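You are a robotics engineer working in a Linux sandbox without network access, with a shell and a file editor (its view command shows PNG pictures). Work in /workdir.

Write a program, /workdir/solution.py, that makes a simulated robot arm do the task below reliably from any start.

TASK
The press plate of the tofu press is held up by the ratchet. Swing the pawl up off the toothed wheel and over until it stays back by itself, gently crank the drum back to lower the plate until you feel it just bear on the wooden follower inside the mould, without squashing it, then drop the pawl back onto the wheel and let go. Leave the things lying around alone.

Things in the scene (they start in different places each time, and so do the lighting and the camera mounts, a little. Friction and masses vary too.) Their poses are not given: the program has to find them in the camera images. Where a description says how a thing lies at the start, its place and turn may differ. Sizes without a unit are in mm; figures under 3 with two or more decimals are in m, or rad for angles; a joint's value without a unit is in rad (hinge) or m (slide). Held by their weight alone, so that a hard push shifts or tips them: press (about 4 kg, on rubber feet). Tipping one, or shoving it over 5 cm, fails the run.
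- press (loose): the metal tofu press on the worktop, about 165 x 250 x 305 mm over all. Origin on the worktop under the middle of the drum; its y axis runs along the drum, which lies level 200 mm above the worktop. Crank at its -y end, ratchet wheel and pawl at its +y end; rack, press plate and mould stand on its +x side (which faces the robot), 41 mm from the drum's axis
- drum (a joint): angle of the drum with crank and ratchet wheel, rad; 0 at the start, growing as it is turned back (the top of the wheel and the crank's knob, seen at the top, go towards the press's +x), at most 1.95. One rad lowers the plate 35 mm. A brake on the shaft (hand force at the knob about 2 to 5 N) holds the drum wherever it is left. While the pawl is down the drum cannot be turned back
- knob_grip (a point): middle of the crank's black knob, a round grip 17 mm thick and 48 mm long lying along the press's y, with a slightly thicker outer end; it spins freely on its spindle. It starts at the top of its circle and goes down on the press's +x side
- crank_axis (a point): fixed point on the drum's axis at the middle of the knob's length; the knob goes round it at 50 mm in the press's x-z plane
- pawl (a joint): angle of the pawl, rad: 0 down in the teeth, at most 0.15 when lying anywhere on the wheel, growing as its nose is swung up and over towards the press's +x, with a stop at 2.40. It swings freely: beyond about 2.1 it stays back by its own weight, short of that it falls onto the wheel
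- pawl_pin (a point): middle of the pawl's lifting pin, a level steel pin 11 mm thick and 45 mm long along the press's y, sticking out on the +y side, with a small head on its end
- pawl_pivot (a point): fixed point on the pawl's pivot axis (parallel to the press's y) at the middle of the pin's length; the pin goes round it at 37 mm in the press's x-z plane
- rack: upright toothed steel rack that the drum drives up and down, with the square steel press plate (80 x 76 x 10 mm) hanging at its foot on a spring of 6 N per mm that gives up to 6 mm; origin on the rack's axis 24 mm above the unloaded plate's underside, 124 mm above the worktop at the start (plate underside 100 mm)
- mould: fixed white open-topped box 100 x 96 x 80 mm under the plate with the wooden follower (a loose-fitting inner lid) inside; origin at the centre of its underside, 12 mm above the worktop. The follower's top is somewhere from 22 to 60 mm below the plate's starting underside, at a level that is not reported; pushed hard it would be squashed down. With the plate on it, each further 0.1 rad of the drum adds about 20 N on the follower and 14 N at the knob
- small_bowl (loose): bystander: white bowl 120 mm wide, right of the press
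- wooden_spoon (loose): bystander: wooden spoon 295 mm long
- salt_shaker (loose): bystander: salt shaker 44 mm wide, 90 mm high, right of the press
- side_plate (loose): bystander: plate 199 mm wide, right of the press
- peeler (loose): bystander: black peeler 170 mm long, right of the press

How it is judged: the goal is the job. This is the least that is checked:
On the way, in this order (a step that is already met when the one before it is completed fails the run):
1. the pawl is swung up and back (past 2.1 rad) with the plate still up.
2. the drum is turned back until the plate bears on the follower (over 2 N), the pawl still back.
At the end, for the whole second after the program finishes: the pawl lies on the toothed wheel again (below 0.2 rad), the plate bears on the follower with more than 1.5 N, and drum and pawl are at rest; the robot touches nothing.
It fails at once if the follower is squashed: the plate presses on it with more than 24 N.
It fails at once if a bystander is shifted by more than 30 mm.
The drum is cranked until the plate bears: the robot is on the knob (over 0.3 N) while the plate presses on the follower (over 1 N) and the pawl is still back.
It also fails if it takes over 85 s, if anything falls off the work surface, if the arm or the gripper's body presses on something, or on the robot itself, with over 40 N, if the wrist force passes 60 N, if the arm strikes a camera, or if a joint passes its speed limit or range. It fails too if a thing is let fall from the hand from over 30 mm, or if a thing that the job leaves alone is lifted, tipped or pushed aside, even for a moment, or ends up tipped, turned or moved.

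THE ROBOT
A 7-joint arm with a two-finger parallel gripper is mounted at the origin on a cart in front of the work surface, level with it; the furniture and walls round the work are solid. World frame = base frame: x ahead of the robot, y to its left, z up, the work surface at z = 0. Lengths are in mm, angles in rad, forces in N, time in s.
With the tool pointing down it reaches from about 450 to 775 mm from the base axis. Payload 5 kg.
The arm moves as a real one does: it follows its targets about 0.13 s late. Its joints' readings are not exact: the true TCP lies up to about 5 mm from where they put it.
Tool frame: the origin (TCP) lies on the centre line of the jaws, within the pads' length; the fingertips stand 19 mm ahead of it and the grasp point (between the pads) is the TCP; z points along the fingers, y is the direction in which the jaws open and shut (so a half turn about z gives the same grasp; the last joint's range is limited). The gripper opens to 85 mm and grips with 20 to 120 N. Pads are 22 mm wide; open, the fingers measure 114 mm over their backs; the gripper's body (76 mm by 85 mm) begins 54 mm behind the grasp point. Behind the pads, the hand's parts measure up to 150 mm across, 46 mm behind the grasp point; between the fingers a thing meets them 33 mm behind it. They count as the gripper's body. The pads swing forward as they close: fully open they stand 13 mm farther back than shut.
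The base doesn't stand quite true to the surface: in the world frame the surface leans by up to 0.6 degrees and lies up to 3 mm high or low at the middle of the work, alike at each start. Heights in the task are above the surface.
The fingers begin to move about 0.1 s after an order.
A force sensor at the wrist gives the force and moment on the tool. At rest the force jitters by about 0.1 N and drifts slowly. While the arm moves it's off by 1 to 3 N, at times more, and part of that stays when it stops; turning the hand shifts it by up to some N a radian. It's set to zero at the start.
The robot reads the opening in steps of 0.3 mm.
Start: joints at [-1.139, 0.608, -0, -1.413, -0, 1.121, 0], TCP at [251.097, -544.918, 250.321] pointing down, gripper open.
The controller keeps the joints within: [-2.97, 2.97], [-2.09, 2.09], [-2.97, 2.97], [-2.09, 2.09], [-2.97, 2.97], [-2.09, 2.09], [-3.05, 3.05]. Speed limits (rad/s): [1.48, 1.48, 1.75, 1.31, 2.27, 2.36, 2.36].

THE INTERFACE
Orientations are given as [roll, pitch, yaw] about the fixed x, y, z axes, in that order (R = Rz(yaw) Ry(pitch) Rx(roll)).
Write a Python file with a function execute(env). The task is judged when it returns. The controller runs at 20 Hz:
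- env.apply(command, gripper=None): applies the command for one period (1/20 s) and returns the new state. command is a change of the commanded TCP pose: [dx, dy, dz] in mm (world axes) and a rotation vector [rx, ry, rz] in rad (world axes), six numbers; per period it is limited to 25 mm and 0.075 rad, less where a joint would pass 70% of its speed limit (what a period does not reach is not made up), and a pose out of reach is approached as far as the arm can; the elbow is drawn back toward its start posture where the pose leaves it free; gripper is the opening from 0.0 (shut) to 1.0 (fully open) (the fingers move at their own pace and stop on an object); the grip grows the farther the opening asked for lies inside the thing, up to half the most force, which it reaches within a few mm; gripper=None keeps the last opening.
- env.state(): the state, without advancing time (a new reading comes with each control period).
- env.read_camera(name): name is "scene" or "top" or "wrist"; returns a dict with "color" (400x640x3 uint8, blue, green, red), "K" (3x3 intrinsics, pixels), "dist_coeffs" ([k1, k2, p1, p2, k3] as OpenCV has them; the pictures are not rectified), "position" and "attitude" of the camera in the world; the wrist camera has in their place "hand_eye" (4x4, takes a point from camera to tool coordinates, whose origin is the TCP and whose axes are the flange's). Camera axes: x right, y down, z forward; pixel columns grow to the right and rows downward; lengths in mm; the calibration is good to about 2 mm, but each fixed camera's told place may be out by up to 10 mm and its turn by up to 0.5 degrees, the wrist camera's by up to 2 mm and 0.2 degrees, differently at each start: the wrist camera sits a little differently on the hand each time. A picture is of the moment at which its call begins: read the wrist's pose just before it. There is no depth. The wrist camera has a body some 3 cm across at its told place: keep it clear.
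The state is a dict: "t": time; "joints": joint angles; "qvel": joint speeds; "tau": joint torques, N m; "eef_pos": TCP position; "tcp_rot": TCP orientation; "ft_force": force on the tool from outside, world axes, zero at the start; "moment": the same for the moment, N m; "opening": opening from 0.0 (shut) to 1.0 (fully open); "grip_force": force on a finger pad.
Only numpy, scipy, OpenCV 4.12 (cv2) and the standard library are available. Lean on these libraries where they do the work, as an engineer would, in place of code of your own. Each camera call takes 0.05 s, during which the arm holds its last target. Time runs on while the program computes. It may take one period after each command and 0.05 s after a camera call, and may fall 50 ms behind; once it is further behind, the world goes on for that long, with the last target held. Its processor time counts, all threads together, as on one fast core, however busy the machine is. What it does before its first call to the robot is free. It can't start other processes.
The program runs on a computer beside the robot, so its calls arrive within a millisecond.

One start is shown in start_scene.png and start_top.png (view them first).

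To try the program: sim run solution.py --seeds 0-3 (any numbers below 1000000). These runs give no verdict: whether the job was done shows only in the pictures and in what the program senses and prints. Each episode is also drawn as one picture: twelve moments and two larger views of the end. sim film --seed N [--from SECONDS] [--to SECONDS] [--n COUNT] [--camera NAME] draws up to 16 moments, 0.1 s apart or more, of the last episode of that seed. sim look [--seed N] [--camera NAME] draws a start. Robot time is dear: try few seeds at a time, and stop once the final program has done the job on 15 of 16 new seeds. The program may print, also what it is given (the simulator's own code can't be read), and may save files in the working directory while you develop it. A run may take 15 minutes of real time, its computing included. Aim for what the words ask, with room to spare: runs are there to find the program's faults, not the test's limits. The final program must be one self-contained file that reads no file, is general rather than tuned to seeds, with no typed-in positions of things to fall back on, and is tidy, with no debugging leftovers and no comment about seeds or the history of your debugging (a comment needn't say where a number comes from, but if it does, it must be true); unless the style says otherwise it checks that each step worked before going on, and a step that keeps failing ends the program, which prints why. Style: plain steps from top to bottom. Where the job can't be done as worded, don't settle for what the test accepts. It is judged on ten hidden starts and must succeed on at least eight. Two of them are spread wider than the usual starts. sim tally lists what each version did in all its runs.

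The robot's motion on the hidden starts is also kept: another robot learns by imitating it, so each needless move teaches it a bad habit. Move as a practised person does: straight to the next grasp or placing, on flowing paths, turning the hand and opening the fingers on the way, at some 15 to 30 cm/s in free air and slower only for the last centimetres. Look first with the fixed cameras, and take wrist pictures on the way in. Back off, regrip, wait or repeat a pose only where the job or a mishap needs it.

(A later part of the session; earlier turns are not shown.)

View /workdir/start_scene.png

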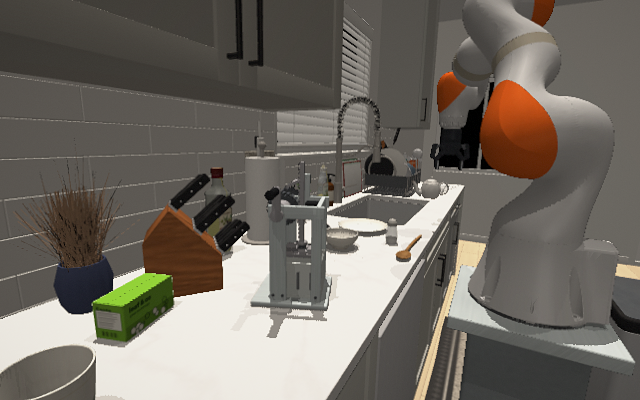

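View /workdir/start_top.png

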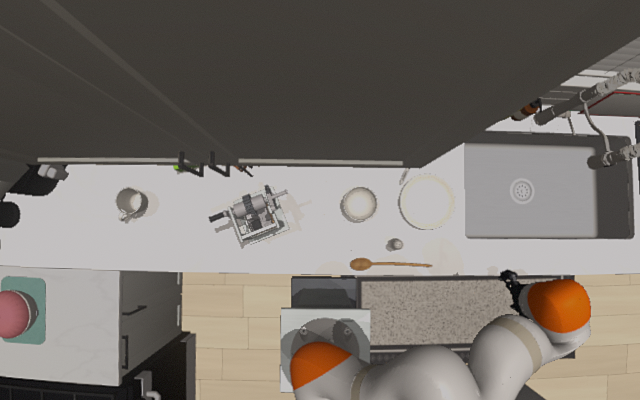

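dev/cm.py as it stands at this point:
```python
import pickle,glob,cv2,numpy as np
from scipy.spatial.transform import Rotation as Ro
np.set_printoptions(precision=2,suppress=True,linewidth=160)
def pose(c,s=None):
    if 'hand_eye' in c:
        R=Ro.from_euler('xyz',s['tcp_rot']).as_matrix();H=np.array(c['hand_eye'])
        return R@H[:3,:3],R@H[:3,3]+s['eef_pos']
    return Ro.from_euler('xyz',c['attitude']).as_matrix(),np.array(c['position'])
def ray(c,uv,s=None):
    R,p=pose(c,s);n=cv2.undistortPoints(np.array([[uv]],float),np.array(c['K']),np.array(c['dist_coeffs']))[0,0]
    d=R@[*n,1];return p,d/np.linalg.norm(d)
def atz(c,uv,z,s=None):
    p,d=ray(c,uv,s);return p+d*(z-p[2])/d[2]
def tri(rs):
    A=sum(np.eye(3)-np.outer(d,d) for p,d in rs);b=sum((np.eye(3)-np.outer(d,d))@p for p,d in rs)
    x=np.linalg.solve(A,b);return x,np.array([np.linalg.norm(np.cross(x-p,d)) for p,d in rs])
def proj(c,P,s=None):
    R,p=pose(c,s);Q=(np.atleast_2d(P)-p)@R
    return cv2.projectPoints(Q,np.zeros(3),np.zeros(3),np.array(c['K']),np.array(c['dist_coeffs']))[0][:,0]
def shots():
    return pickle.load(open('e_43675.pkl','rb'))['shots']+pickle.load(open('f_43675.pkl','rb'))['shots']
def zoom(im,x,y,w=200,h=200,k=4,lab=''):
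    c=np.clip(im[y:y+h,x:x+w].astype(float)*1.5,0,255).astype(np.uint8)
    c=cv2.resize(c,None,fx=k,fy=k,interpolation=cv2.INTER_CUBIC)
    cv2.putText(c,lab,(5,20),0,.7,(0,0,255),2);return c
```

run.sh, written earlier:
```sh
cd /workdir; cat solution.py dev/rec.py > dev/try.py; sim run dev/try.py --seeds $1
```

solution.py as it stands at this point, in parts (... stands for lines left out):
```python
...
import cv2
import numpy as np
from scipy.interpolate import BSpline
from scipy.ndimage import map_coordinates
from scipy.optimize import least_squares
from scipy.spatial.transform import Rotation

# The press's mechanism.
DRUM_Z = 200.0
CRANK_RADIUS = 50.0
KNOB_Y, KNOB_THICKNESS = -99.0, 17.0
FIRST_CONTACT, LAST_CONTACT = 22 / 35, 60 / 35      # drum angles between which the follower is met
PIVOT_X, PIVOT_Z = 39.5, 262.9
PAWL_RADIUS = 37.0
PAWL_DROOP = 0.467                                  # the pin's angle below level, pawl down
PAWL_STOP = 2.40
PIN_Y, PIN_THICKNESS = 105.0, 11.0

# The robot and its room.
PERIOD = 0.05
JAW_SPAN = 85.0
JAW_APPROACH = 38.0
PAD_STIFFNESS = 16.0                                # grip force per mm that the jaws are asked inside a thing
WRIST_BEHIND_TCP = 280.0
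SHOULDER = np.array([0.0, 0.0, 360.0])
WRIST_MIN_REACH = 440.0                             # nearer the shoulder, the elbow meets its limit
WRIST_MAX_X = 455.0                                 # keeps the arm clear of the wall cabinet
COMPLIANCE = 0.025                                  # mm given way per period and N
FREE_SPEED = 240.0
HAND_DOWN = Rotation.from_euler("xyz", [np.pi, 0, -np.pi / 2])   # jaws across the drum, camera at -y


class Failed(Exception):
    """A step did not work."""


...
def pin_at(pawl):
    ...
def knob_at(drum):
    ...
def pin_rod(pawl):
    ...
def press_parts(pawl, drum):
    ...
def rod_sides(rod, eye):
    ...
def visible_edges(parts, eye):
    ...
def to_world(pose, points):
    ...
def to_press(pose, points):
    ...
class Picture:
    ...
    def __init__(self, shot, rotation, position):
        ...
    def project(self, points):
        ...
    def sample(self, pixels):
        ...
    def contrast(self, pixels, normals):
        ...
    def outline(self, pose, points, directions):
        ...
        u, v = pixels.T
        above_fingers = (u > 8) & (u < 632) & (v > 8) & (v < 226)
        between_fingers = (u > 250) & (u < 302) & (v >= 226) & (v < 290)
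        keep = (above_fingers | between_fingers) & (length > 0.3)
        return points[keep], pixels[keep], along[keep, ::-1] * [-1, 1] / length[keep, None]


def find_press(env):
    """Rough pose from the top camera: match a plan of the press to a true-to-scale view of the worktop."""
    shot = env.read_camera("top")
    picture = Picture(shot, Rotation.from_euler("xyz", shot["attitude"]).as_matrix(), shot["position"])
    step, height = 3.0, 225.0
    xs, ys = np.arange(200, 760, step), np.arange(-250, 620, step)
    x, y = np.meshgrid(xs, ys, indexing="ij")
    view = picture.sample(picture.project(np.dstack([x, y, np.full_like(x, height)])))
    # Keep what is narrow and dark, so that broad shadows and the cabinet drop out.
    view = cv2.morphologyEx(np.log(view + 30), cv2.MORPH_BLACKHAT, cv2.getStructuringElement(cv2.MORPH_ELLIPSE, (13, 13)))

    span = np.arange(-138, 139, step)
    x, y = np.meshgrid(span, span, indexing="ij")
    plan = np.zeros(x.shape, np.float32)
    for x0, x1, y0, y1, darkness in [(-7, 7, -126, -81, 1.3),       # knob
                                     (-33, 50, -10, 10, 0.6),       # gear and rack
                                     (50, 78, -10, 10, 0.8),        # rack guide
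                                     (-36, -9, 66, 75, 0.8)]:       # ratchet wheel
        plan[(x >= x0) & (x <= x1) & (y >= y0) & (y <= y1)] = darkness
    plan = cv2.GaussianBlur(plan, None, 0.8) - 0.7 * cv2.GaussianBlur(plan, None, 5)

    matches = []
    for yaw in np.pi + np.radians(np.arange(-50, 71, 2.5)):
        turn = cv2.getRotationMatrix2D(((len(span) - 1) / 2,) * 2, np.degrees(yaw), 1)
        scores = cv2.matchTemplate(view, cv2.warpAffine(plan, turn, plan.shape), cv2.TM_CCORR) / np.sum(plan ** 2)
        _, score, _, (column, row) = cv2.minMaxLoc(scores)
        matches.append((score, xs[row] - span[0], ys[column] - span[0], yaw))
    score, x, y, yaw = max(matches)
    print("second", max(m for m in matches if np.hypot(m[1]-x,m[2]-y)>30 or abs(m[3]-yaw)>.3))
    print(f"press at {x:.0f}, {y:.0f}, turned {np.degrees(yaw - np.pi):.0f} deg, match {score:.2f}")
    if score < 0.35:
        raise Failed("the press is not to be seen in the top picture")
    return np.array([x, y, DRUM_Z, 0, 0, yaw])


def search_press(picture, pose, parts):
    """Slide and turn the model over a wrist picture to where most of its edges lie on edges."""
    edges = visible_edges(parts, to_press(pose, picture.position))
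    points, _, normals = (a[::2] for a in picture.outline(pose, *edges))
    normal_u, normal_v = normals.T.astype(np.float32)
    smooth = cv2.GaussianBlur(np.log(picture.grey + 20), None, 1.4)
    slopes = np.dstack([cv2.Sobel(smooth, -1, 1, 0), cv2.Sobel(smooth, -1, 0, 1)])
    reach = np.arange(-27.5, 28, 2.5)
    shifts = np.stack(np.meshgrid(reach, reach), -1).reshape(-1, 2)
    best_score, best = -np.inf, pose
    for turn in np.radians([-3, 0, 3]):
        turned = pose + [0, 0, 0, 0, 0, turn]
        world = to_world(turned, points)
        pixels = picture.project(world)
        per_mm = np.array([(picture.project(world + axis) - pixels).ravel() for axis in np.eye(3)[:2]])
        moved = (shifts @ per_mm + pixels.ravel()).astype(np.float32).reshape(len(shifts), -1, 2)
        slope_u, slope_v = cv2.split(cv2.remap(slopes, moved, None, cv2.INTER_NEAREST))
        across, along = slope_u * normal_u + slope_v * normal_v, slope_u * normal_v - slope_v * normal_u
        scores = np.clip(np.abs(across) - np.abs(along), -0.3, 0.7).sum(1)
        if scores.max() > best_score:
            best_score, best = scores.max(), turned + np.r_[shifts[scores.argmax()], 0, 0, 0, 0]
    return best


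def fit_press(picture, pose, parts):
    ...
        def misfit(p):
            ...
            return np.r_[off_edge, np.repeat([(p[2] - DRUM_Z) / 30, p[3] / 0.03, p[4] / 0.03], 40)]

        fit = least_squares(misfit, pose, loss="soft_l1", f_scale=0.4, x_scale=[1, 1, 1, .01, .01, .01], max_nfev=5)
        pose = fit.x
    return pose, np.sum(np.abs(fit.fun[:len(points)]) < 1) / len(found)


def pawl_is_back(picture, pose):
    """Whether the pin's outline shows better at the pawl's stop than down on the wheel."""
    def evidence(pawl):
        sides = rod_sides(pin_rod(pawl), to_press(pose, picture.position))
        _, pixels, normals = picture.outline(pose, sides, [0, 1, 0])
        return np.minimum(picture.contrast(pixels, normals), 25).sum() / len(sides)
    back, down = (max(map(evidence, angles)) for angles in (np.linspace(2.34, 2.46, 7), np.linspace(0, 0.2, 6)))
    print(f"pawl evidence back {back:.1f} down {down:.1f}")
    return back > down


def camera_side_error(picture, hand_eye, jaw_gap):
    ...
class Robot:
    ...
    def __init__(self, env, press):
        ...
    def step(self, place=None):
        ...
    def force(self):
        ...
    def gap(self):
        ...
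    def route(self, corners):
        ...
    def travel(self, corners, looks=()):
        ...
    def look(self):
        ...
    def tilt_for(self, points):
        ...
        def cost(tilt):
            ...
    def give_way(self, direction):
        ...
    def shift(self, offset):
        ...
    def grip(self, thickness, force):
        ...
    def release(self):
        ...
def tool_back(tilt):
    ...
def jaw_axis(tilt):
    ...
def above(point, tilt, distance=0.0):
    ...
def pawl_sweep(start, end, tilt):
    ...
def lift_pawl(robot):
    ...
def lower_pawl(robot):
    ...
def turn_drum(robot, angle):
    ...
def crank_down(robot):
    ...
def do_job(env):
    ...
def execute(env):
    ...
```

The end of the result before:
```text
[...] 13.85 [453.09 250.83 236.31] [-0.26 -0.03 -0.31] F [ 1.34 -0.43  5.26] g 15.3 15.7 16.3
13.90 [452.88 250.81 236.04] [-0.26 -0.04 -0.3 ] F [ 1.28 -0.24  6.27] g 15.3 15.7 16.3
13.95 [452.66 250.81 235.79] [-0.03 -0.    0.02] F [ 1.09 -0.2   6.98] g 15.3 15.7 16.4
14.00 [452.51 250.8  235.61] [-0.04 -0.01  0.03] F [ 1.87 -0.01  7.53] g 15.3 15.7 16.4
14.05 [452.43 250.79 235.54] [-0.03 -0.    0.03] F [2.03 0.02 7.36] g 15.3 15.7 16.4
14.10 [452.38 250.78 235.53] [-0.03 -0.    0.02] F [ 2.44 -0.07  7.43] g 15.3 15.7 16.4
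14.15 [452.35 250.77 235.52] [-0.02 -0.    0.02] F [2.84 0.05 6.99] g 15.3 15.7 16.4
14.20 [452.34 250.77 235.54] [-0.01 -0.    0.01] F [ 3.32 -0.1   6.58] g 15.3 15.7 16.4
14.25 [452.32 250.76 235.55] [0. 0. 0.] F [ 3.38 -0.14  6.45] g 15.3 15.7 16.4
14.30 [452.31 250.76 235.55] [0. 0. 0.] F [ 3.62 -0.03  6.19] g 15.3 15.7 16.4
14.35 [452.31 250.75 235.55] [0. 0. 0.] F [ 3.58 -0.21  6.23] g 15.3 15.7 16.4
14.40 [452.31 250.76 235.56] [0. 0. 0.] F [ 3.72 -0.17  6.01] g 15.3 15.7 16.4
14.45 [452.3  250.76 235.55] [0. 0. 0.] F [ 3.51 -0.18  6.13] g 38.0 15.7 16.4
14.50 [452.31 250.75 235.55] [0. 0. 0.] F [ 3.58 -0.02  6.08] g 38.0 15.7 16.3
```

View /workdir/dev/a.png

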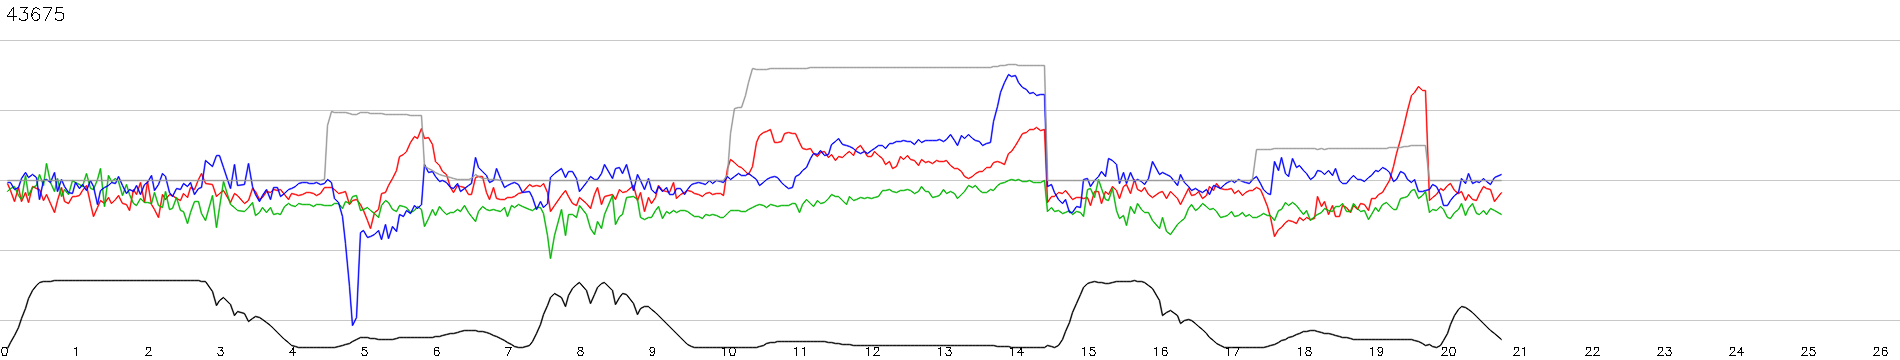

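```bash
cd /workdir; cat > dev/p3.py <<'E'
import pickle
def execute(env):
    c=env.read_camera('top');pickle.dump({'top':c},open('/workdir/dev/t_%d.pkl'%int(c['position'][0]*100),'wb'));print(int(c['position'][0]*100))
E
sim run dev/p3.py --seeds 4-23 | grep -E '^    [0-9]' | tr -d '\n'; cd dev; cat > t3.py <<'E'
import sys,time;sys.path.insert(0,'..')
from cm import *
import solution as so
class E:
    def __init__(s,c):s.c=c
    def read_camera(s,n):return s.c
T=[]
for f in sorted(glob.glob('s_*.pkl')+glob.glob('t_*.pkl')):
    c=pickle.load(open(f,'rb'))['top'];print(f,end=' ');x=so.find_press(E(c));im=zoom(c['color']//3*2,170,130,170,150,2,f[2:])
    for p in proj(c,so.to_world(x,[so.knob_at(0),so.pin_at(0),[65,0,216]])):cv2.circle(im,tuple(((p-[170,130])*2+1).astype(int).tolist()),2,(0,0,255),-1)
    T.append(im)
cv2.imwrite('a.png',np.vstack([np.hstack(T[i:i+6]) for i in range(0,24,6)]))
E
python3 t3.py | sed 's/np.float64//g'
```

View /workdir/dev/a.png

```text
    43465    41018    41617    43194    40898    41031    42307    40904    41264    43395    40946    41600    40467    42869    40582    41719    44029    43257    43342    41648s_216642162.pkl second (0.8065505027770996, (554.0), (233.0), (2.574360646691636))
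press at 512, 158, turned 7 deg, match 1.15
s_216642359.pkl second (0.746619701385498, (584.0), (305.0), (2.9670597283903604))
press at 434, 218, turned 25 deg, match 1.06
s_216642560.pkl second (0.8463356494903564, (437.0), (197.0), (2.8361600344907854))
press at 467, 197, turned 0 deg, match 1.31
s_216645690.pkl second (0.7329420447349548, (536.0), (230.0), (3.839724354387525))
press at 512, 209, turned 22 deg, match 1.14
t_40467.pkl second (0.7497850656509399, (557.0), (134.0), (3.7524578917878086))
press at 527, 119, turned 18 deg, match 1.20
t_40582.pkl second (0.77906733751297, (464.0), (242.0), (3.7524578917878086))
press at 437, 224, turned 18 deg, match 1.13
t_40898.pkl second (0.7677683234214783, (461.0), (248.0), (3.839724354387525))
press at 437, 227, turned 22 deg, match 1.14
t_40904.pkl second (0.8202934861183167, (449.0), (263.0), (4.057890510886816))
press at 431, 236, turned 35 deg, match 1.28
t_40946.pkl second (0.7670013904571533, (524.0), (260.0), (2.3125612588924866))
press at 503, 197, turned 10 deg, match 1.19
t_41018.pkl second (0.7030442357063293, (491.0), (95.0), (2.792526803190927))
press at 521, 92, turned -2 deg, match 1.15
t_41031.pkl second (0.7536838054656982, (506.0), (203.0), (3.665191429188092))
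press at 479, 188, turned 13 deg, match 1.31
t_41264.pkl second (0.8197622299194336, (470.0), (332.0), (3.0543261909900767))
press at 500, 344, turned 13 deg, match 1.20
t_41600.pkl second (0.5145949721336365, (377.0), (293.0), (3.0106929596902186))
press at 410, 299, turned 10 deg, match 0.80
t_41617.pkl second (0.5461313128471375, (455.0), (200.0), (3.0543261909900767))
press at 485, 209, turned 13 deg, match 0.90
t_41648.pkl second (0.813273012638092, (473.0), (239.0), (3.3597588100890845))
press at 500, 254, turned 30 deg, match 1.21
t_41719.pkl second (0.5168039798736572, (554.0), (254.0), (2.5307274153917776))
press at 458, 365, turned 13 deg, match 0.70
t_42307.pkl second (0.5029526352882385, (485.0), (20.0), (2.6179938779914944))
press at 515, 11, turned -13 deg, match 0.79
t_42869.pkl second (0.5275119543075562, (443.0), (20.0), (3.0106929596902186))
press at 479, 35, turned 13 deg, match 0.87
t_43194.pkl second (0.7772344350814819, (434.0), (326.0), (3.316125578789226))
press at 461, 344, turned 27 deg, match 1.09
t_43257.pkl second (0.4714336097240448, (602.0), (323.0), (3.0543261909900767))
press at 473, 248, turned 5 deg, match 0.62
t_43342.pkl second (0.7757121920585632, (581.0), (308.0), (2.9670597283903604))
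press at 440, 185, turned 30 deg, match 1.10
t_43395.pkl second (0.6112278699874878, (590.0), (326.0), (2.9234264970905017))
press at 503, 344, turned 2 deg, match 0.78
t_43465.pkl second (0.7403842210769653, (479.0), (227.0), (3.3597588100890845))
press at 449, 221, turned -5 deg, match 1.13
t_44029.pkl second (0.6014258861541748, (455.0), (182.0), (3.316125578789226))
press at 485, 194, turned 27 deg, match 1.04
```

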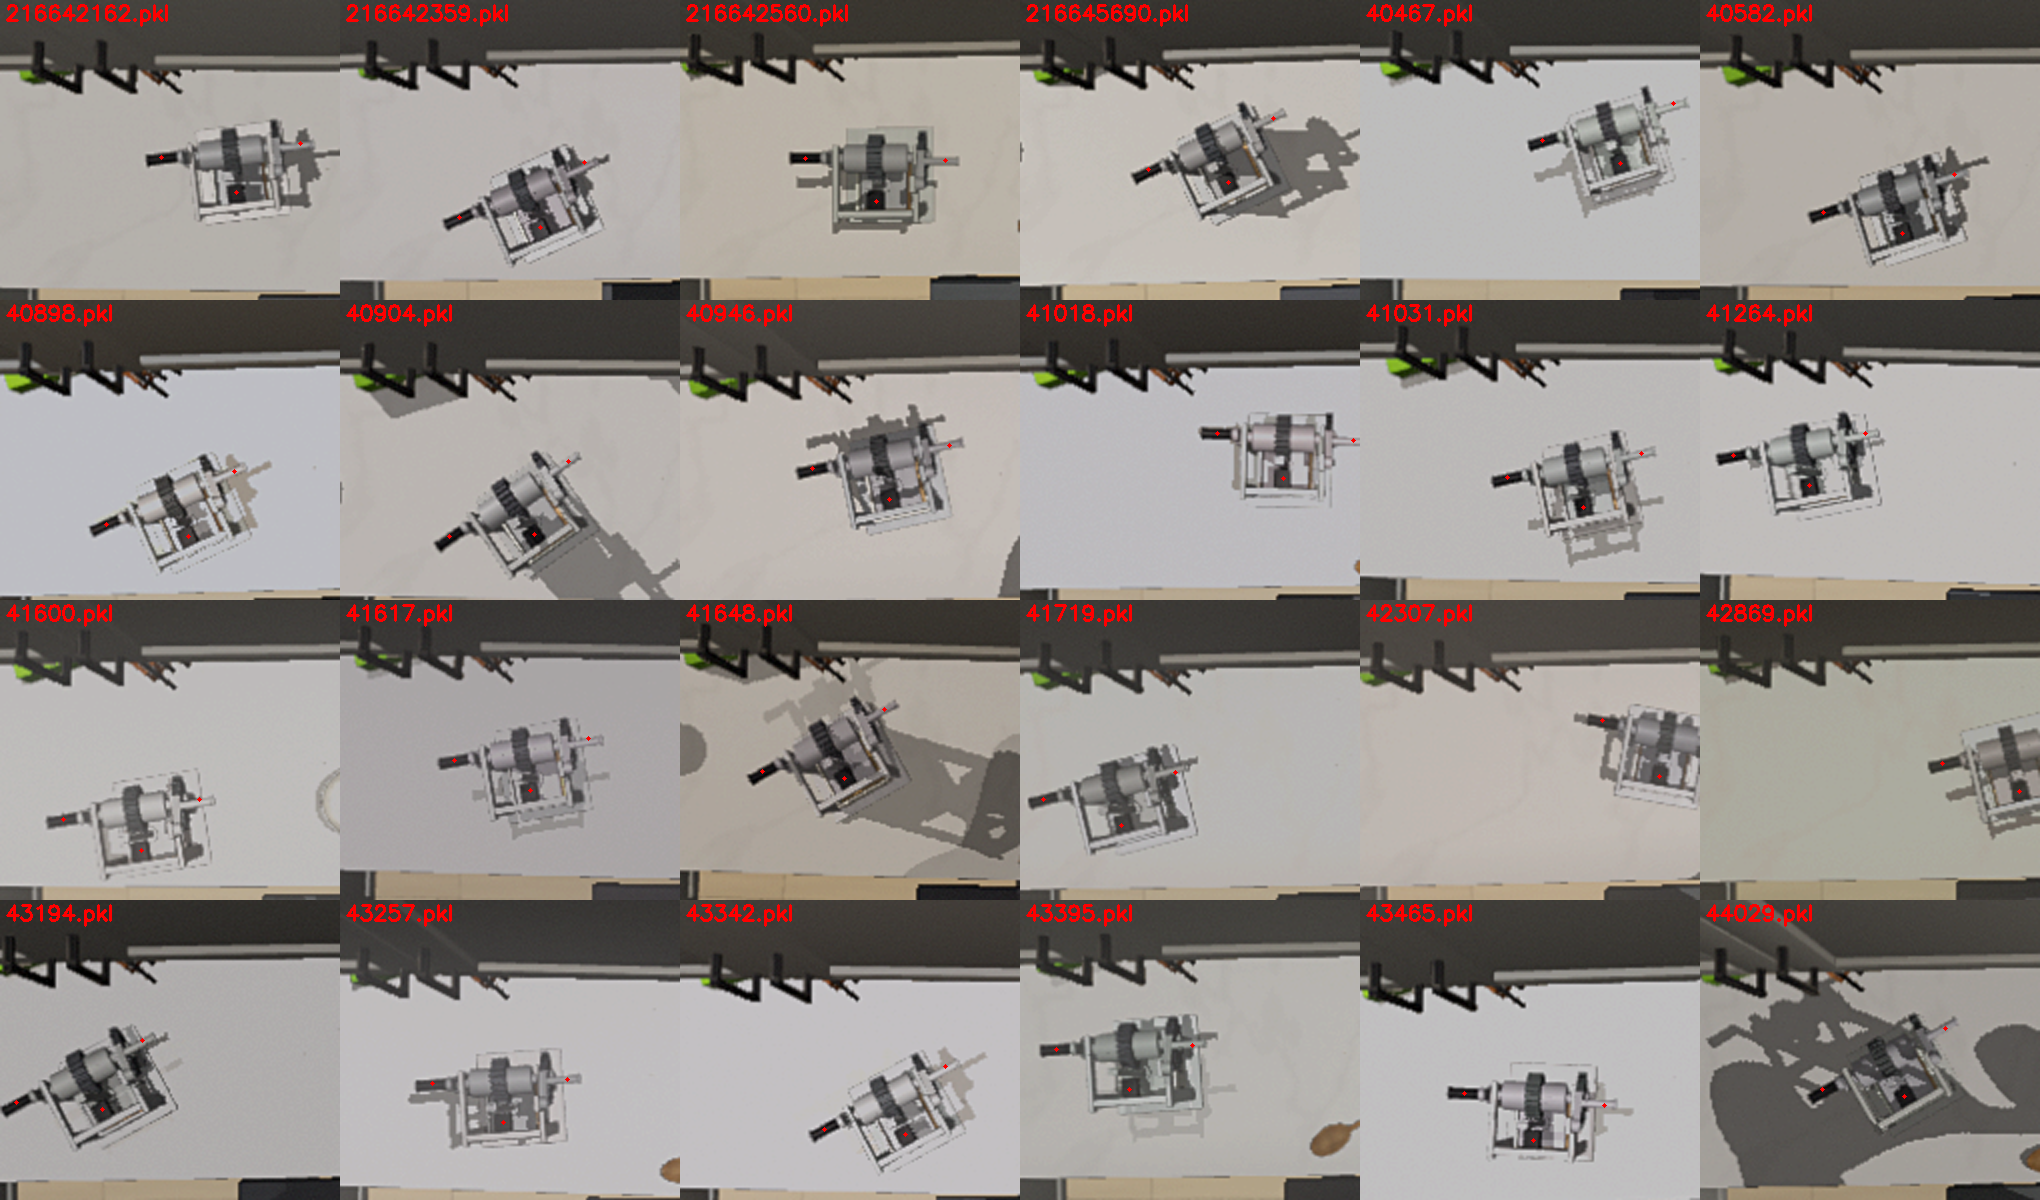

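```bash
cd /workdir; python3 - <<'E'
s=open('solution.py').read()
a=s.index("def find_press");b=s.index("def search_press")
s=s[:a]+'''def find_press(env):
    """Rough pose from the top camera: match plans of the dark parts to a true-to-scale view."""
    shot = env.read_camera("top")
    picture = Picture(shot, Rotation.from_euler("xyz", shot["attitude"]).as_matrix(), shot["position"])
    step, height = 3.0, 225.0
    xs, ys = np.arange(200, 740, step), np.arange(-300, 660, step)
    x, y = np.meshgrid(xs, ys, indexing="ij")
    view = picture.sample(picture.project(np.dstack([x, y, np.full_like(x, height)])))
    # Keep what is narrow and dark, so that broad shadows and the cabinet drop out.
    disc = cv2.getStructuringElement(cv2.MORPH_ELLIPSE, (13, 13))
    view = cv2.morphologyEx(np.log(view + 30), cv2.MORPH_BLACKHAT, disc)

    span = np.arange(-138, 139, step)
    x, y = np.meshgrid(span, span, indexing="ij")
    knob = (abs(x) < 8) & (abs(y + 103.5) < 24)
    gear_and_guide = (x > -34) & (x < 79) & (abs(y) < 11)
    wheel = (x > -37) & (x < -8) & (abs(y - 70.5) < 5)
    plans = [cv2.GaussianBlur(part, None, 0.8) - 0.7 * cv2.GaussianBlur(part, None, 5)
             for part in np.float32([knob, gear_and_guide | wheel])]

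    matches = []
    for yaw in np.pi + np.radians(np.arange(-45, 66, 2.5)):
        turn = cv2.getRotationMatrix2D(((len(span) - 1) / 2,) * 2, np.degrees(yaw), 1)
        at_knob, at_body = (cv2.matchTemplate(view, cv2.warpAffine(plan, turn, plan.shape), cv2.TM_CCORR)
                            / np.sum(plan ** 2) for plan in plans)
        _, score, _, (column, row) = cv2.minMaxLoc(np.maximum(at_knob, 0) * at_body)
        matches.append((score, xs[row] - span[0], ys[column] - span[0], yaw))
    score, x, y, yaw = max(matches)
    print("second", round(max(m[0] for m in matches if np.hypot(m[1]-x,m[2]-y)>30 or abs(m[3]-yaw)>.3)/score,2), round(score,2), end=" ")  # DEV
    if score < 0.12:
        raise Failed("the press is not to be seen in the top picture")
    print(f"The press stands near x {x:.0f}, y {y:.0f}, turned by {np.degrees(yaw - np.pi):.0f} degrees.")
    return np.array([x, y, DRUM_Z, 0, 0, yaw])


'''+s[b:]
a=s.index("def pawl_is_back")
s=s[:a]+'''def see_pawl(picture, pose):
    """Where the pin's outline shows: "back", "down", or None if clearly at neither."""
    def evidence(pawl):
        sides = rod_sides(pin_rod(pawl), to_press(pose, picture.position))
        _, pixels, normals = picture.outline(pose, sides, [0, 1, 0])
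        return np.minimum(picture.contrast(pixels, normals), 25).sum() / max(len(pixels), 20)

    back = max(map(evidence, np.arange(2.2, 2.47, 0.02)))
    down = max(map(evidence, np.arange(-0.02, 0.2, 0.03)))
    print(f"pawl evidence back {back:.1f} down {down:.1f}")  # DEV
    if abs(back - down) < 2:
        return None
    return "back" if back > down else "down"


def camera_side_error(picture, hand_eye, jaw_gap):
    """How far the fingertips appear off the tool's centre plane; None if they do not show clearly."""
    tip_z = 17.5
    x, y = np.meshgrid(np.linspace(-5, 8, 14), np.arange(-4, 4.01, 0.1))
    errors = []
    for side in (-1, 1):
        tool = np.dstack([x, y + side * jaw_gap / 2, np.full_like(x, tip_z)])
        pixels = (tool - hand_eye[:3, 3]) @ hand_eye[:3, :3] @ picture.K.T
        pixels = pixels[..., :2] / pixels[..., 2:]
        darkening = (picture.sample(pixels - [side, 0]) - picture.sample(pixels + [side, 0])).mean(1)
        errors.append(y[darkening.argmax(), 0])
    print("finger", np.round(errors, 2), end=" ")  # DEV
    return np.mean(errors) if abs(errors[0] - errors[1]) < 1.5 else None


# ------------------------------------------------------------------ moving
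# A place of the hand is [x, y, z, tilt about the drum's axis, spin about z] in the press's frame.

def tool_back(tilt):
    return np.array([np.sin(tilt), 0, np.cos(tilt)])


def jaw_axis(tilt):
    return np.array([np.cos(tilt), 0, -np.sin(tilt)])


def above(point, tilt, distance=0.0):
    """The place that lies the distance back along the fingers from a point."""
    return np.r_[point + distance * tool_back(tilt), tilt, 0]


class Robot:
    """The arm and what it knows of the press."""

    def __init__(self, env, press):
        self.env, self.state = env, env.state()
        self.press = press                          # latest estimate of the press's pose
        self.frame = press.copy()                   # follows it smoothly, for the hand to move in
        self.located = False                        # whether the wrist camera has confirmed it
        self.pawl, self.drum = 0.0, 0.0
        self.side_errors = []
        self.force_zero = np.zeros(3)
        self.jaw = JAW_APPROACH
        self.read_pose()
        spin = (self.state["tcp_rot"][2] - press[5] + np.pi / 2) % (2 * np.pi) - 2 * np.pi
        self.place = np.r_[to_press(press, self.position), 0, spin]

    def read_pose(self):
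        """Take the pose of the resting arm as the commanded one."""
        self.position = np.array(self.state["eef_pos"])
        self.rotation = Rotation.from_euler("xyz", self.state["tcp_rot"])

    def step(self, place=None):
        """Command a place for one period."""
        if place is not None:
            self.place = place
        most = np.repeat([3.0, 0.006], 3)
        self.frame += np.clip(0.3 * (self.press - self.frame), -most, most)
        position = to_world(self.frame, self.place[:3])
        rotation = (Rotation.from_euler("xyz", self.frame[3:])
                    * Rotation.from_euler("zy", self.place[[4, 3]]) * HAND_DOWN)
        command = np.r_[position - self.position, (rotation * self.rotation.inv()).as_rotvec()]
        self.state = self.env.apply(command, self.jaw / JAW_SPAN)
        self.position, self.rotation = position, rotation

    def shift(self, offset):
        self.step(self.place + np.r_[offset, 0, 0])

    def force(self):
        """Force on the hand in the press's frame."""
        return Rotation.from_euler("xyz", self.frame[3:]).inv().apply(self.state["ft_force"] - self.force_zero)

    def give_way(self, direction):
        """The small shift along a direction that eases the force felt along it."""
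        push = self.force() @ direction
        return direction * COMPLIANCE * np.clip(push - np.clip(push, -0.7, 0.7), -8, 8)

    def gap(self):
        return self.state["opening"] * JAW_SPAN

    def route(self, *corners):
        """The places, period by period, of a smooth path that cuts the corners and ends at the last."""
        corners = np.vstack([self.place, corners])
        degree = min(3, len(corners) - 1)
        knots = np.r_[np.zeros(degree), np.linspace(0, 1, len(corners) - degree + 1), np.ones(degree)]
        path = BSpline(knots, corners, degree)(np.linspace(0, 1, 500))
        change = np.diff(path, axis=0)
        lengths = np.maximum(np.linalg.norm(change[:, :3], axis=1),
                             np.linalg.norm(change[:, 3:], axis=1) * FREE_SPEED / TURN_SPEED)
        gone = np.cumsum(lengths) - lengths / 2
        ramps = np.sqrt(2 * np.minimum(SPEED_UP * gone, SLOW_DOWN * np.abs(lengths.sum() - gone)))
        times = np.r_[0, np.cumsum(lengths / np.clip(ramps, 1, FREE_SPEED))]
        ticks = np.arange(PERIOD, times[-1] + PERIOD, PERIOD)
        return list(np.transpose([np.interp(ticks, times, column) for column in path.T]))

    def follow(self, route, until=0.0):
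        """Use up a route until the hand is within a distance of its end."""
        while route and np.linalg.norm(self.place[:3] - route[-1][:3]) >= until:
            self.step(route.pop(0))
            if np.linalg.norm(self.force()) > 14:
                raise Failed("the hand ran into something")

    def look(self):
        """Take a wrist picture and improve the press's pose with it."""
        state = self.env.state()
        shot = self.env.read_camera("wrist")
        hand_eye = np.array(shot["hand_eye"])
        tool = Rotation.from_euler("xyz", state["tcp_rot"]).as_matrix()
        picture = Picture(shot, tool @ hand_eye[:3, :3], tool @ hand_eye[:3, 3] + state["eef_pos"])
        error = camera_side_error(picture, hand_eye, self.gap()) if abs(self.gap() - JAW_APPROACH) < 1 else None
        if error is not None:
            self.side_errors.append(error)
        if self.side_errors:
            picture.position -= tool[:, 1] * np.median(self.side_errors)

        parts = press_parts(self.pawl, self.drum)
        guess = self.press if self.located else search_press(picture, self.press, parts)
        pose, agreement = fit_press(picture, guess, parts)
        print(f"t {state['t']:.2f} {self.env.state()['t']:.2f} fit", np.round(pose[:3], 1), "%.2f %.2f %.2f" % tuple(np.degrees(pose[3:])), round(agreement, 2))  # DEV
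        self.located = agreement > 0.38
        if self.located:
            self.press = pose
        return picture

    def tilt_for(self, points):
        """The least tilt that keeps the wrist clear of the cabinet and within reach at all the points."""
        def cost(tilt):
            wrists = to_world(self.press, np.array(points) + WRIST_BEHIND_TCP * tool_back(tilt))
            too_far = max(0, wrists[:, 0].max() - WRIST_MAX_X)
            too_near = max(0, WRIST_MIN_REACH - np.linalg.norm(wrists - SHOULDER, axis=1).min())
            return too_far ** 2 + too_near ** 2 + abs(tilt)
        return min(np.radians(np.arange(-20, 31)), key=cost)

    def grip(self, name, thickness, force):
        """Close on a round bar until the pads press with the force, giving way if one pad touches first."""
        self.jaw = thickness + 3
        for _ in range(20):
            self.step()
            if self.gap() < self.jaw + 4:
                break
        self.force_zero = np.array(self.state["ft_force"])
        closed = thickness - 0.15 - force / PAD_STIFFNESS
        for period in range(30):
            self.jaw = max(closed, self.jaw - 0.7) if period < 10 else self.jaw - 0.1
            self.shift(self.give_way(jaw_axis(self.place[3])))
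            if self.state["grip_force"] > 0.6 * force:
                break
        print("grip %.2f %.2f %.1f" % (self.jaw, self.gap(), self.state["grip_force"]), np.round(self.force(), 1))  # DEV
        if self.state["grip_force"] <= 0.6 * force or abs(self.gap() - thickness) > 2.5:
            raise Failed(f"the fingers did not close on the {name}")

    def release(self):
        self.jaw = JAW_APPROACH
        for _ in range(20):
            self.step()
            if self.gap() > JAW_APPROACH - 10:
                return
        raise Failed("the fingers did not open")

    def back_off(self):
        """After a mishap: let go, rise clear of the press and look at it afresh."""
        self.release()
        tilt = self.place[3]
        for place in self.route(self.place + np.r_[max(10, CLEAR_Z - self.place[2]) * tool_back(tilt), 0, 0]):
            self.step(place)
        for _ in range(8):
            self.step()
        self.read_pose()
        self.force_zero = np.array(self.state["ft_force"])
        self.located = False
        return self.look()


# ------------------------------------------------------------------ the job

def pin_tilt(robot):
    return robot.tilt_for([pin_at(pawl) for pawl in (0, 1.2, PAWL_STOP)])


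def close_in(robot, route, looks):
    """Follow a route to a grasp, taking a wrist picture at each of the distances from its end."""
    for distance in looks:
        robot.follow(route, until=distance)
        robot.look()
    if not robot.located:
        raise Failed("the wrist camera cannot make out the press")
    robot.follow(route)


def pawl_sweep(start, end, tilt):
    """Pawl angles period by period, each with the pawl's angle to the jaws' axis; slow where that is small."""
    pawl, speed = start, 0.0
    while pawl != end:
        steepness = abs(pawl - PAWL_DROOP - tilt)
        speed = min(speed + 0.15, np.interp(steepness, [0.3, 1.0], [0.8, 1.7]), 0.1 + np.sqrt(5 * abs(end - pawl)))
        pawl = min(end, pawl + speed * PERIOD) if end > start else max(end, pawl - speed * PERIOD)
        yield pawl, pawl - PAWL_DROOP - tilt


def check_pawl_moves(robot):
    force = robot.force()
    if np.linalg.norm(force[:2]) > 10 or abs(force[2]) > 25:
        raise Failed("the pawl jams")


def swing_pawl_back(robot):
    """Pinch the pin, lift it off the wheel and push it over to its stop."""
    robot.pawl = 0.0
    tilt, pin = pin_tilt(robot), pin_at(0)
    over_pin = above(pin, tilt, 115)
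    way_in = np.r_[(robot.place - over_pin)[:2], 0, 0, 0] / 5
    route = robot.route(over_pin + way_in, over_pin, above(pin, tilt, 70), above(pin, tilt, -5))
    close_in(robot, route, looks=(115, 70))
    robot.grip("pin", PIN_THICKNESS, 11)

    # The pin turns between the pads and would wedge in them once past the jaws' axis. So from
    # there on the jaws slacken and the hand rises ahead of the pin: one pad alone rolls it over.
    pinched, offset = robot.jaw, robot.place[:3] - pin
    for pawl, steepness in pawl_sweep(0.0, PAWL_STOP - 0.08, tilt):
        slack = np.interp(steepness, [0.17, 0.6], [0, 5])
        rise = np.interp(steepness, [-0.15, 0.95], [0, 11])
        if steepness < 0.6:
            offset += robot.give_way(jaw_axis(tilt))
        robot.jaw = pinched + slack
        robot.step(above(pin_at(pawl) + offset + slack / 2 * jaw_axis(tilt), tilt, rise))
        check_pawl_moves(robot)
    robot.release()
    robot.pawl = PAWL_STOP
    if see_pawl(robot.look(), robot.press) != "back":
        raise Failed("the pawl is not seen to stay back")


def take_knob(robot):
    """Go over the rack to the crank and grip its knob."""
    tilt, knob = robot.tilt_for([knob_at(drum) for drum in (0, 0.9, LAST_CONTACT)]), knob_at(0)
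    here, rise = robot.place, max(0, CLEAR_Z - robot.place[2])
    route = robot.route(above(here[:3], here[3], 0.6 * rise), above(here[:3], here[3], rise),
                        above(knob, tilt, 115), above(knob, tilt, 70), above(knob, tilt))
    close_in(robot, route, looks=(150, 110))
    robot.grip("knob", KNOB_THICKNESS, 20)


def turn_drum(robot, angle):
    """Turn the crank on by the angle. Returns the force with which the knob resists."""
    outwards = np.array([np.sin(robot.drum), 0, np.cos(robot.drum)])
    robot.shift(knob_at(robot.drum + angle) - knob_at(robot.drum) + robot.give_way(outwards))
    robot.drum += angle
    if robot.state["grip_force"] < 3:
        raise Failed("the knob slipped out of the fingers")
    return -robot.force() @ [np.cos(robot.drum), 0, -np.sin(robot.drum)]


def crank_down(robot):
    """Crank until the knob resists clearly more than the brake alone does, then ease off and let go."""
    speed, felt = 0.0, []
    while True:
        if robot.drum > LAST_CONTACT + 0.18:
            raise Failed("the plate never met the follower")
        speed = min(speed + 0.08, np.interp(robot.drum, [FIRST_CONTACT - 0.25, FIRST_CONTACT - 0.08], [0.5, 0.17]))
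        felt.append(turn_drum(robot, speed * PERIOD))
        if robot.drum < FIRST_CONTACT - 0.12:
            if felt[-1] > 9.5:
                raise Failed("the crank is blocked")
            continue
        brake = np.median(felt[-22:-7])
        if felt[-1] > brake + BEARING_RISE:
            # A real load is still there once the arm has come to rest.
            resting = np.mean([turn_drum(robot, 0) for _ in range(5)][-2:])
            print("contact %.3f brake %.1f resting %.1f" % (robot.drum, brake, resting), "sd %.2f" % np.std(felt[10:-7]), np.round(felt[-8:], 1))  # DEV
            if resting > brake + BEARING_RISE:
                break
    print(f"The plate bears at {robot.drum:.2f} rad with about {(resting - brake) * FOLLOWER_PER_KNOB:.0f} N.")

    # Take the load off gradually, or the plate's spring could kick the drum back through the brake.
    for _ in range(12):
        if turn_drum(robot, -0.006) < 0.5 * brake:
            break
    robot.release()


def put_pawl_down(robot):
    """Pinch the pin lightly, carry it back to just above the wheel and let it go."""
    robot.pawl = PAWL_STOP
    tilt, pin = pin_tilt(robot), pin_at(PAWL_STOP)
    here, rise = robot.place, max(0, CLEAR_Z - robot.place[2])
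    route = robot.route(above(here[:3], here[3], 0.6 * rise), above(here[:3], here[3], rise),
                        above(pin, tilt, 75), above(pin, tilt, 50), above(pin, tilt))
    close_in(robot, route, looks=(90, 50))
    robot.grip("pin", PIN_THICKNESS, 4)

    # Past the jaws' axis they slacken, so that the pin rests on one pad and cannot wedge.
    pinched, offset = robot.jaw, robot.place[:3] - pin
    for pawl, steepness in pawl_sweep(PAWL_STOP, 0.28, tilt):
        if steepness < 0.7:
            offset += robot.give_way(jaw_axis(tilt))
        robot.jaw = pinched + np.interp(-steepness, [0.03, 0.6], [0, 4])
        robot.step(above(pin_at(pawl) + offset, tilt))
        check_pawl_moves(robot)
    robot.release()
    robot.pawl = 0.08
    robot.follow(robot.route(above(robot.place[:3], tilt, 55)))
    if see_pawl(robot.look(), robot.press) != "down":
        raise Failed("the pawl is not seen on the wheel")


def attempt(robot, step, pawl_wanted=None):
    """Do a step, up to three times. After a mishap the pawl may turn out to lie as wanted all the same."""
    for _ in range(3):
        try:
            return step(robot)
        except Failed as mishap:
            print(f"{step.__name__}: {mishap}.")
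        picture = robot.back_off()
        if pawl_wanted and robot.located and see_pawl(picture, robot.press) == pawl_wanted:
            robot.pawl = PAWL_STOP if pawl_wanted == "back" else 0.0
            return
    raise Failed(f"{step.__name__} keeps failing")


def execute(env):
    robot = None
    try:
        robot = Robot(env, find_press(env))
        attempt(robot, swing_pawl_back, pawl_wanted="back")
        attempt(robot, take_knob)
        crank_down(robot)
        attempt(robot, put_pawl_down, pawl_wanted="down")
        print("Done: the plate bears on the follower and the pawl is on the wheel.")
    except Failed as reason:
        print(f"Stopped: {reason}.")
        if robot is not None and robot.jaw < JAW_APPROACH:
            robot.release()
'''
s=s.replace("KNOB_Y, KNOB_THICKNESS = -99.0, 17.0","KNOB_Y, KNOB_THICKNESS = -100.0, 17.0")
s=s.replace("PIN_Y, PIN_THICKNESS = 105.0, 11.0\n","""PIN_Y, PIN_THICKNESS = 105.0, 11.0
FOLLOWER_PER_KNOB = 20 / 14                         # force on the follower per N at the knob
BEARING_RISE = 3.0                                  # force at the knob, over the brake's, that ends the cranking
CLEAR_Z = 365.0                                     # the fingers pass over rack and pawl at this height
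""")
s=s.replace("FREE_SPEED = 240.0\n","FREE_SPEED, TURN_SPEED = 240.0, 1.3                 # mm/s, rad/s\nSPEED_UP, SLOW_DOWN = 700.0, 250.0                  # mm/s^2\n")
open('solution.py','w').write(s)
E
cd dev; python3 t3.py; cd ..; bash dev/run.sh 1-3
```

```text
s_216642162.pkl second 0.4 1.21 The press stands near x 512, y 156, turned by 7 degrees.
s_216642359.pkl second 0.46 0.99 The press stands near x 434, y 216, turned by 25 degrees.
s_216642560.pkl second 0.45 1.45 The press stands near x 467, y 198, turned by 0 degrees.
s_216645690.pkl second 0.41 1.12 The press stands near x 509, y 210, turned by 22 degrees.
t_40467.pkl second 0.43 1.24 The press stands near x 524, y 117, turned by 15 degrees.
t_40582.pkl second 0.46 1.16 The press stands near x 437, y 222, turned by 18 degrees.
t_40898.pkl second 0.46 1.17 The press stands near x 437, y 228, turned by 22 degrees.
t_40904.pkl second 0.43 1.44 The press stands near x 431, y 237, turned by 35 degrees.
t_40946.pkl second 0.46 1.22 The press stands near x 506, y 198, turned by 13 degrees.
t_41018.pkl second 0.38 1.18 The press stands near x 521, y 93, turned by -2 degrees.
t_41031.pkl second 0.37 1.44 The press stands near x 479, y 189, turned by 13 degrees.
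t_41264.pkl second 0.49 1.28 The press stands near x 500, y 345, turned by 13 degrees.
t_41600.pkl second 0.47 0.53 The press stands near x 410, y 300, turned by 10 degrees.
t_41617.pkl second 0.4 0.71 The press stands near x 485, y 210, turned by 13 degrees.
t_41648.pkl second 0.46 1.28 The press stands near x 500, y 252, turned by 30 degrees.
t_41719.pkl second 0.49 0.43 The press stands near x 458, y 363, turned by 13 degrees.
t_42307.pkl second 0.37 0.56 The press stands near x 515, y 12, turned by -13 degrees.
t_42869.pkl second 0.4 0.66 The press stands near x 479, y 33, turned by 13 degrees.
t_43194.pkl second 0.51 1.04 The press stands near x 458, y 342, turned by 25 degrees.
t_43257.pkl second 0.54 0.34 The press stands near x 473, y 249, turned by 5 degrees.
t_43342.pkl second 0.42 1.11 The press stands near x 440, y 186, turned by 30 degrees.
t_43395.pkl second 0.59 0.53 The press stands near x 503, y 345, turned by 2 degrees.
t_43465.pkl second 0.42 1.14 The press stands near x 449, y 222, turned by -5 degrees.
t_44029.pkl second 0.32 0.87 The press stands near x 485, y 195, turned by 27 degrees.
seed 1: ran (25.1 s)
  peaks (forces smoothed over 0.04 s; joint_speed as a share of its limit): {'wrist_N': 10.25, 'joint_speed': 0.38}
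  printed:
    second 0.46 1.44 The press stands near x 467, y 198, turned by 0 degrees.
    finger [-0.9 -0.9] t 2.90 2.95 fit [474.6 187.3 203.5] 0.17 0.44 179.76 0.61
    finger [-0.8 -0.9] t 3.20 3.25 fit [474.5 187.4 203.6] -0.24 0.36 179.63 0.54
    grip 10.16 10.35 12.0 [ 1.3 -0.3  0.4]
    t 7.20 7.25 fit [474.7 187.9 204. ] -0.29 0.45 179.71 0.62
    pawl evidence back 20.4 down 0.6
    finger [-0.9 -1.3] t 8.05 8.10 fit [474.4 187.8 204.5] -0.14 0.22 179.79 0.66
    finger [-0.7 -1.4] t 8.40 8.45 fit [474.4 187.4 204. ] 0.29 0.30 179.66 0.69
    grip 15.30 15.67 12.2 [ 1.2 -0.1  0.7]
    contact 1.438 brake 3.0 resting 8.7 sd 0.30 [3.1 3.2 3.2 3.4 3.1 4.4 5.4 6.6]
    The plate bears at 1.44 rad with about 8 N.
    finger [-0.9 -1.3] t 18.90 18.95 fit [474.4 187.9 205.1] 0.05 0.26 179.78 0.63
    finger [-0.9 -0.9] t 19.25 19.30 fit [474.7 187.5 204.2] -0.07 0.31 179.63 0.62
    grip 10.60 10.64 4.2 [0.2 0.  0.5]
    finger [-0.6 -0.9] t 23.65 23.70 fit [474.2 187.9 203.5] -0.30 0.58 179.59 0.54
    pawl evidence back 6.4 down 24.1
    Done: the plate bears on the follower and the pawl is on the wheel.
    key 43162
seed 2: ran (23.6 s)
  peaks (forces smoothed over 0.04 s; joint_speed as a share of its limit): {'wrist_N': 11.01, 'joint_speed': 0.44}
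  printed:
    second 0.41 1.13 The press stands near x 509, y 210, turned by 22 degrees.
    finger [1.  0.8] t 3.05 3.10 fit [503.5 210.8 203.5] -0.30 0.04 203.95 0.53
    finger [1.  0.8] t 3.30 3.35 fit [503.5 209.9 203.8] -0.14 0.51 204.03 0.6
    grip 10.16 10.35 12.1 [ 1.1 -0.1  0.7]
    t 7.45 7.50 fit [503.2 209.9 204.2] -0.06 0.52 204.15 0.57
    pawl evidence back 23.5 down 0.7
    finger [1.  0.8] t 8.35 8.40 fit [502.6 210.6 203.7] -0.10 0.44 204.01 0.61
    finger [1.5 0.8] t 8.65 8.70 fit [502.3 210.2 203.7] 0.14 0.23 204.09 0.62
    grip 15.30 15.67 12.2 [ 2.4 -0.  -0.3]
    contact 1.124 brake 3.1 resting 8.6 sd 0.24 [3.1 3.2 3.  3.2 3.  4.  5.3 6.1]
    The plate bears at 1.12 rad with about 8 N.
    finger [1.  0.8] t 17.25 17.30 fit [502.9 209.4 205.6] 0.47 0.52 203.97 0.6
    finger [1.  0.8] t 17.60 17.65 fit [503.5 209.4 204.1] -0.45 0.25 203.94 0.64
    grip 10.60 10.64 4.4 [0.2 0.4 0.3]
    finger [1.  0.8] t 22.15 22.20 fit [503.1 210.1 205.3] -0.31 0.50 204.20 0.53
    pawl evidence back 3.6 down 24.9
    Done: the plate bears on the follower and the pawl is on the wheel.
    key 42123
seed 3: ran (26.65 s)
  peaks (forces smoothed over 0.04 s; joint_speed as a share of its limit): {'wrist_N': 9.8, 'joint_speed': 0.4}
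  printed:
    second 0.46 0.99 The press stands near x 434, y 216, turned by 25 degrees.
    finger [0.4 0.8] t 3.00 3.05 fit [430.2 227.1 204.3] 0.22 0.06 203.63 0.61
    finger [0.4 0.8] t 3.30 3.35 fit [430.1 226.9 204.1] -0.06 0.26 203.60 0.56
    grip 10.16 10.35 11.9 [-0.7  0.2  0.6]
    t 7.35 7.40 fit [430.3 227.1 204.8] -0.15 0.47 203.69 0.53
    pawl evidence back 21.5 down 3.7
    finger [0.4 0.3] t 8.20 8.25 fit [429.9 227.3 205.7] 0.10 0.28 203.68 0.58
    finger [0.5 0.3] t 8.55 8.60 fit [430.1 227.2 205.6] 0.13 0.58 203.66 0.53
    grip 15.20 15.67 13.6 [ 1.  -0.2  1.1]
    contact 1.668 brake 2.3 resting 7.8 sd 0.25 [2.5 2.4 2.3 2.3 2.5 3.6 4.5 5.7]
    The plate bears at 1.67 rad with about 8 N.
    finger [0.4 0.3] t 20.50 20.55 fit [430.2 227.1 205.1] 0.02 0.21 203.62 0.58
    finger [0.4 0.8] t 20.85 20.90 fit [430.1 226.8 204.8] -0.35 0.21 203.52 0.53
    grip 10.60 10.64 4.2 [-0.7 -0.  -0. ]
    finger [0.4 0.8] t 25.20 25.25 fit [429.9 227.2 204.1] -0.19 0.17 203.72 0.49
    pawl evidence back 1.0 down 20.4
    Done: the plate bears on the follower and the pawl is on the wheel.
    key 43605
seed 1 drawn, picture: /workdir/pics/film_32_1.png
seed 2 drawn, picture: /workdir/pics/film_32_2.png
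seed 3 drawn, picture: /workdir/pics/film_32_3.png
3 run
```

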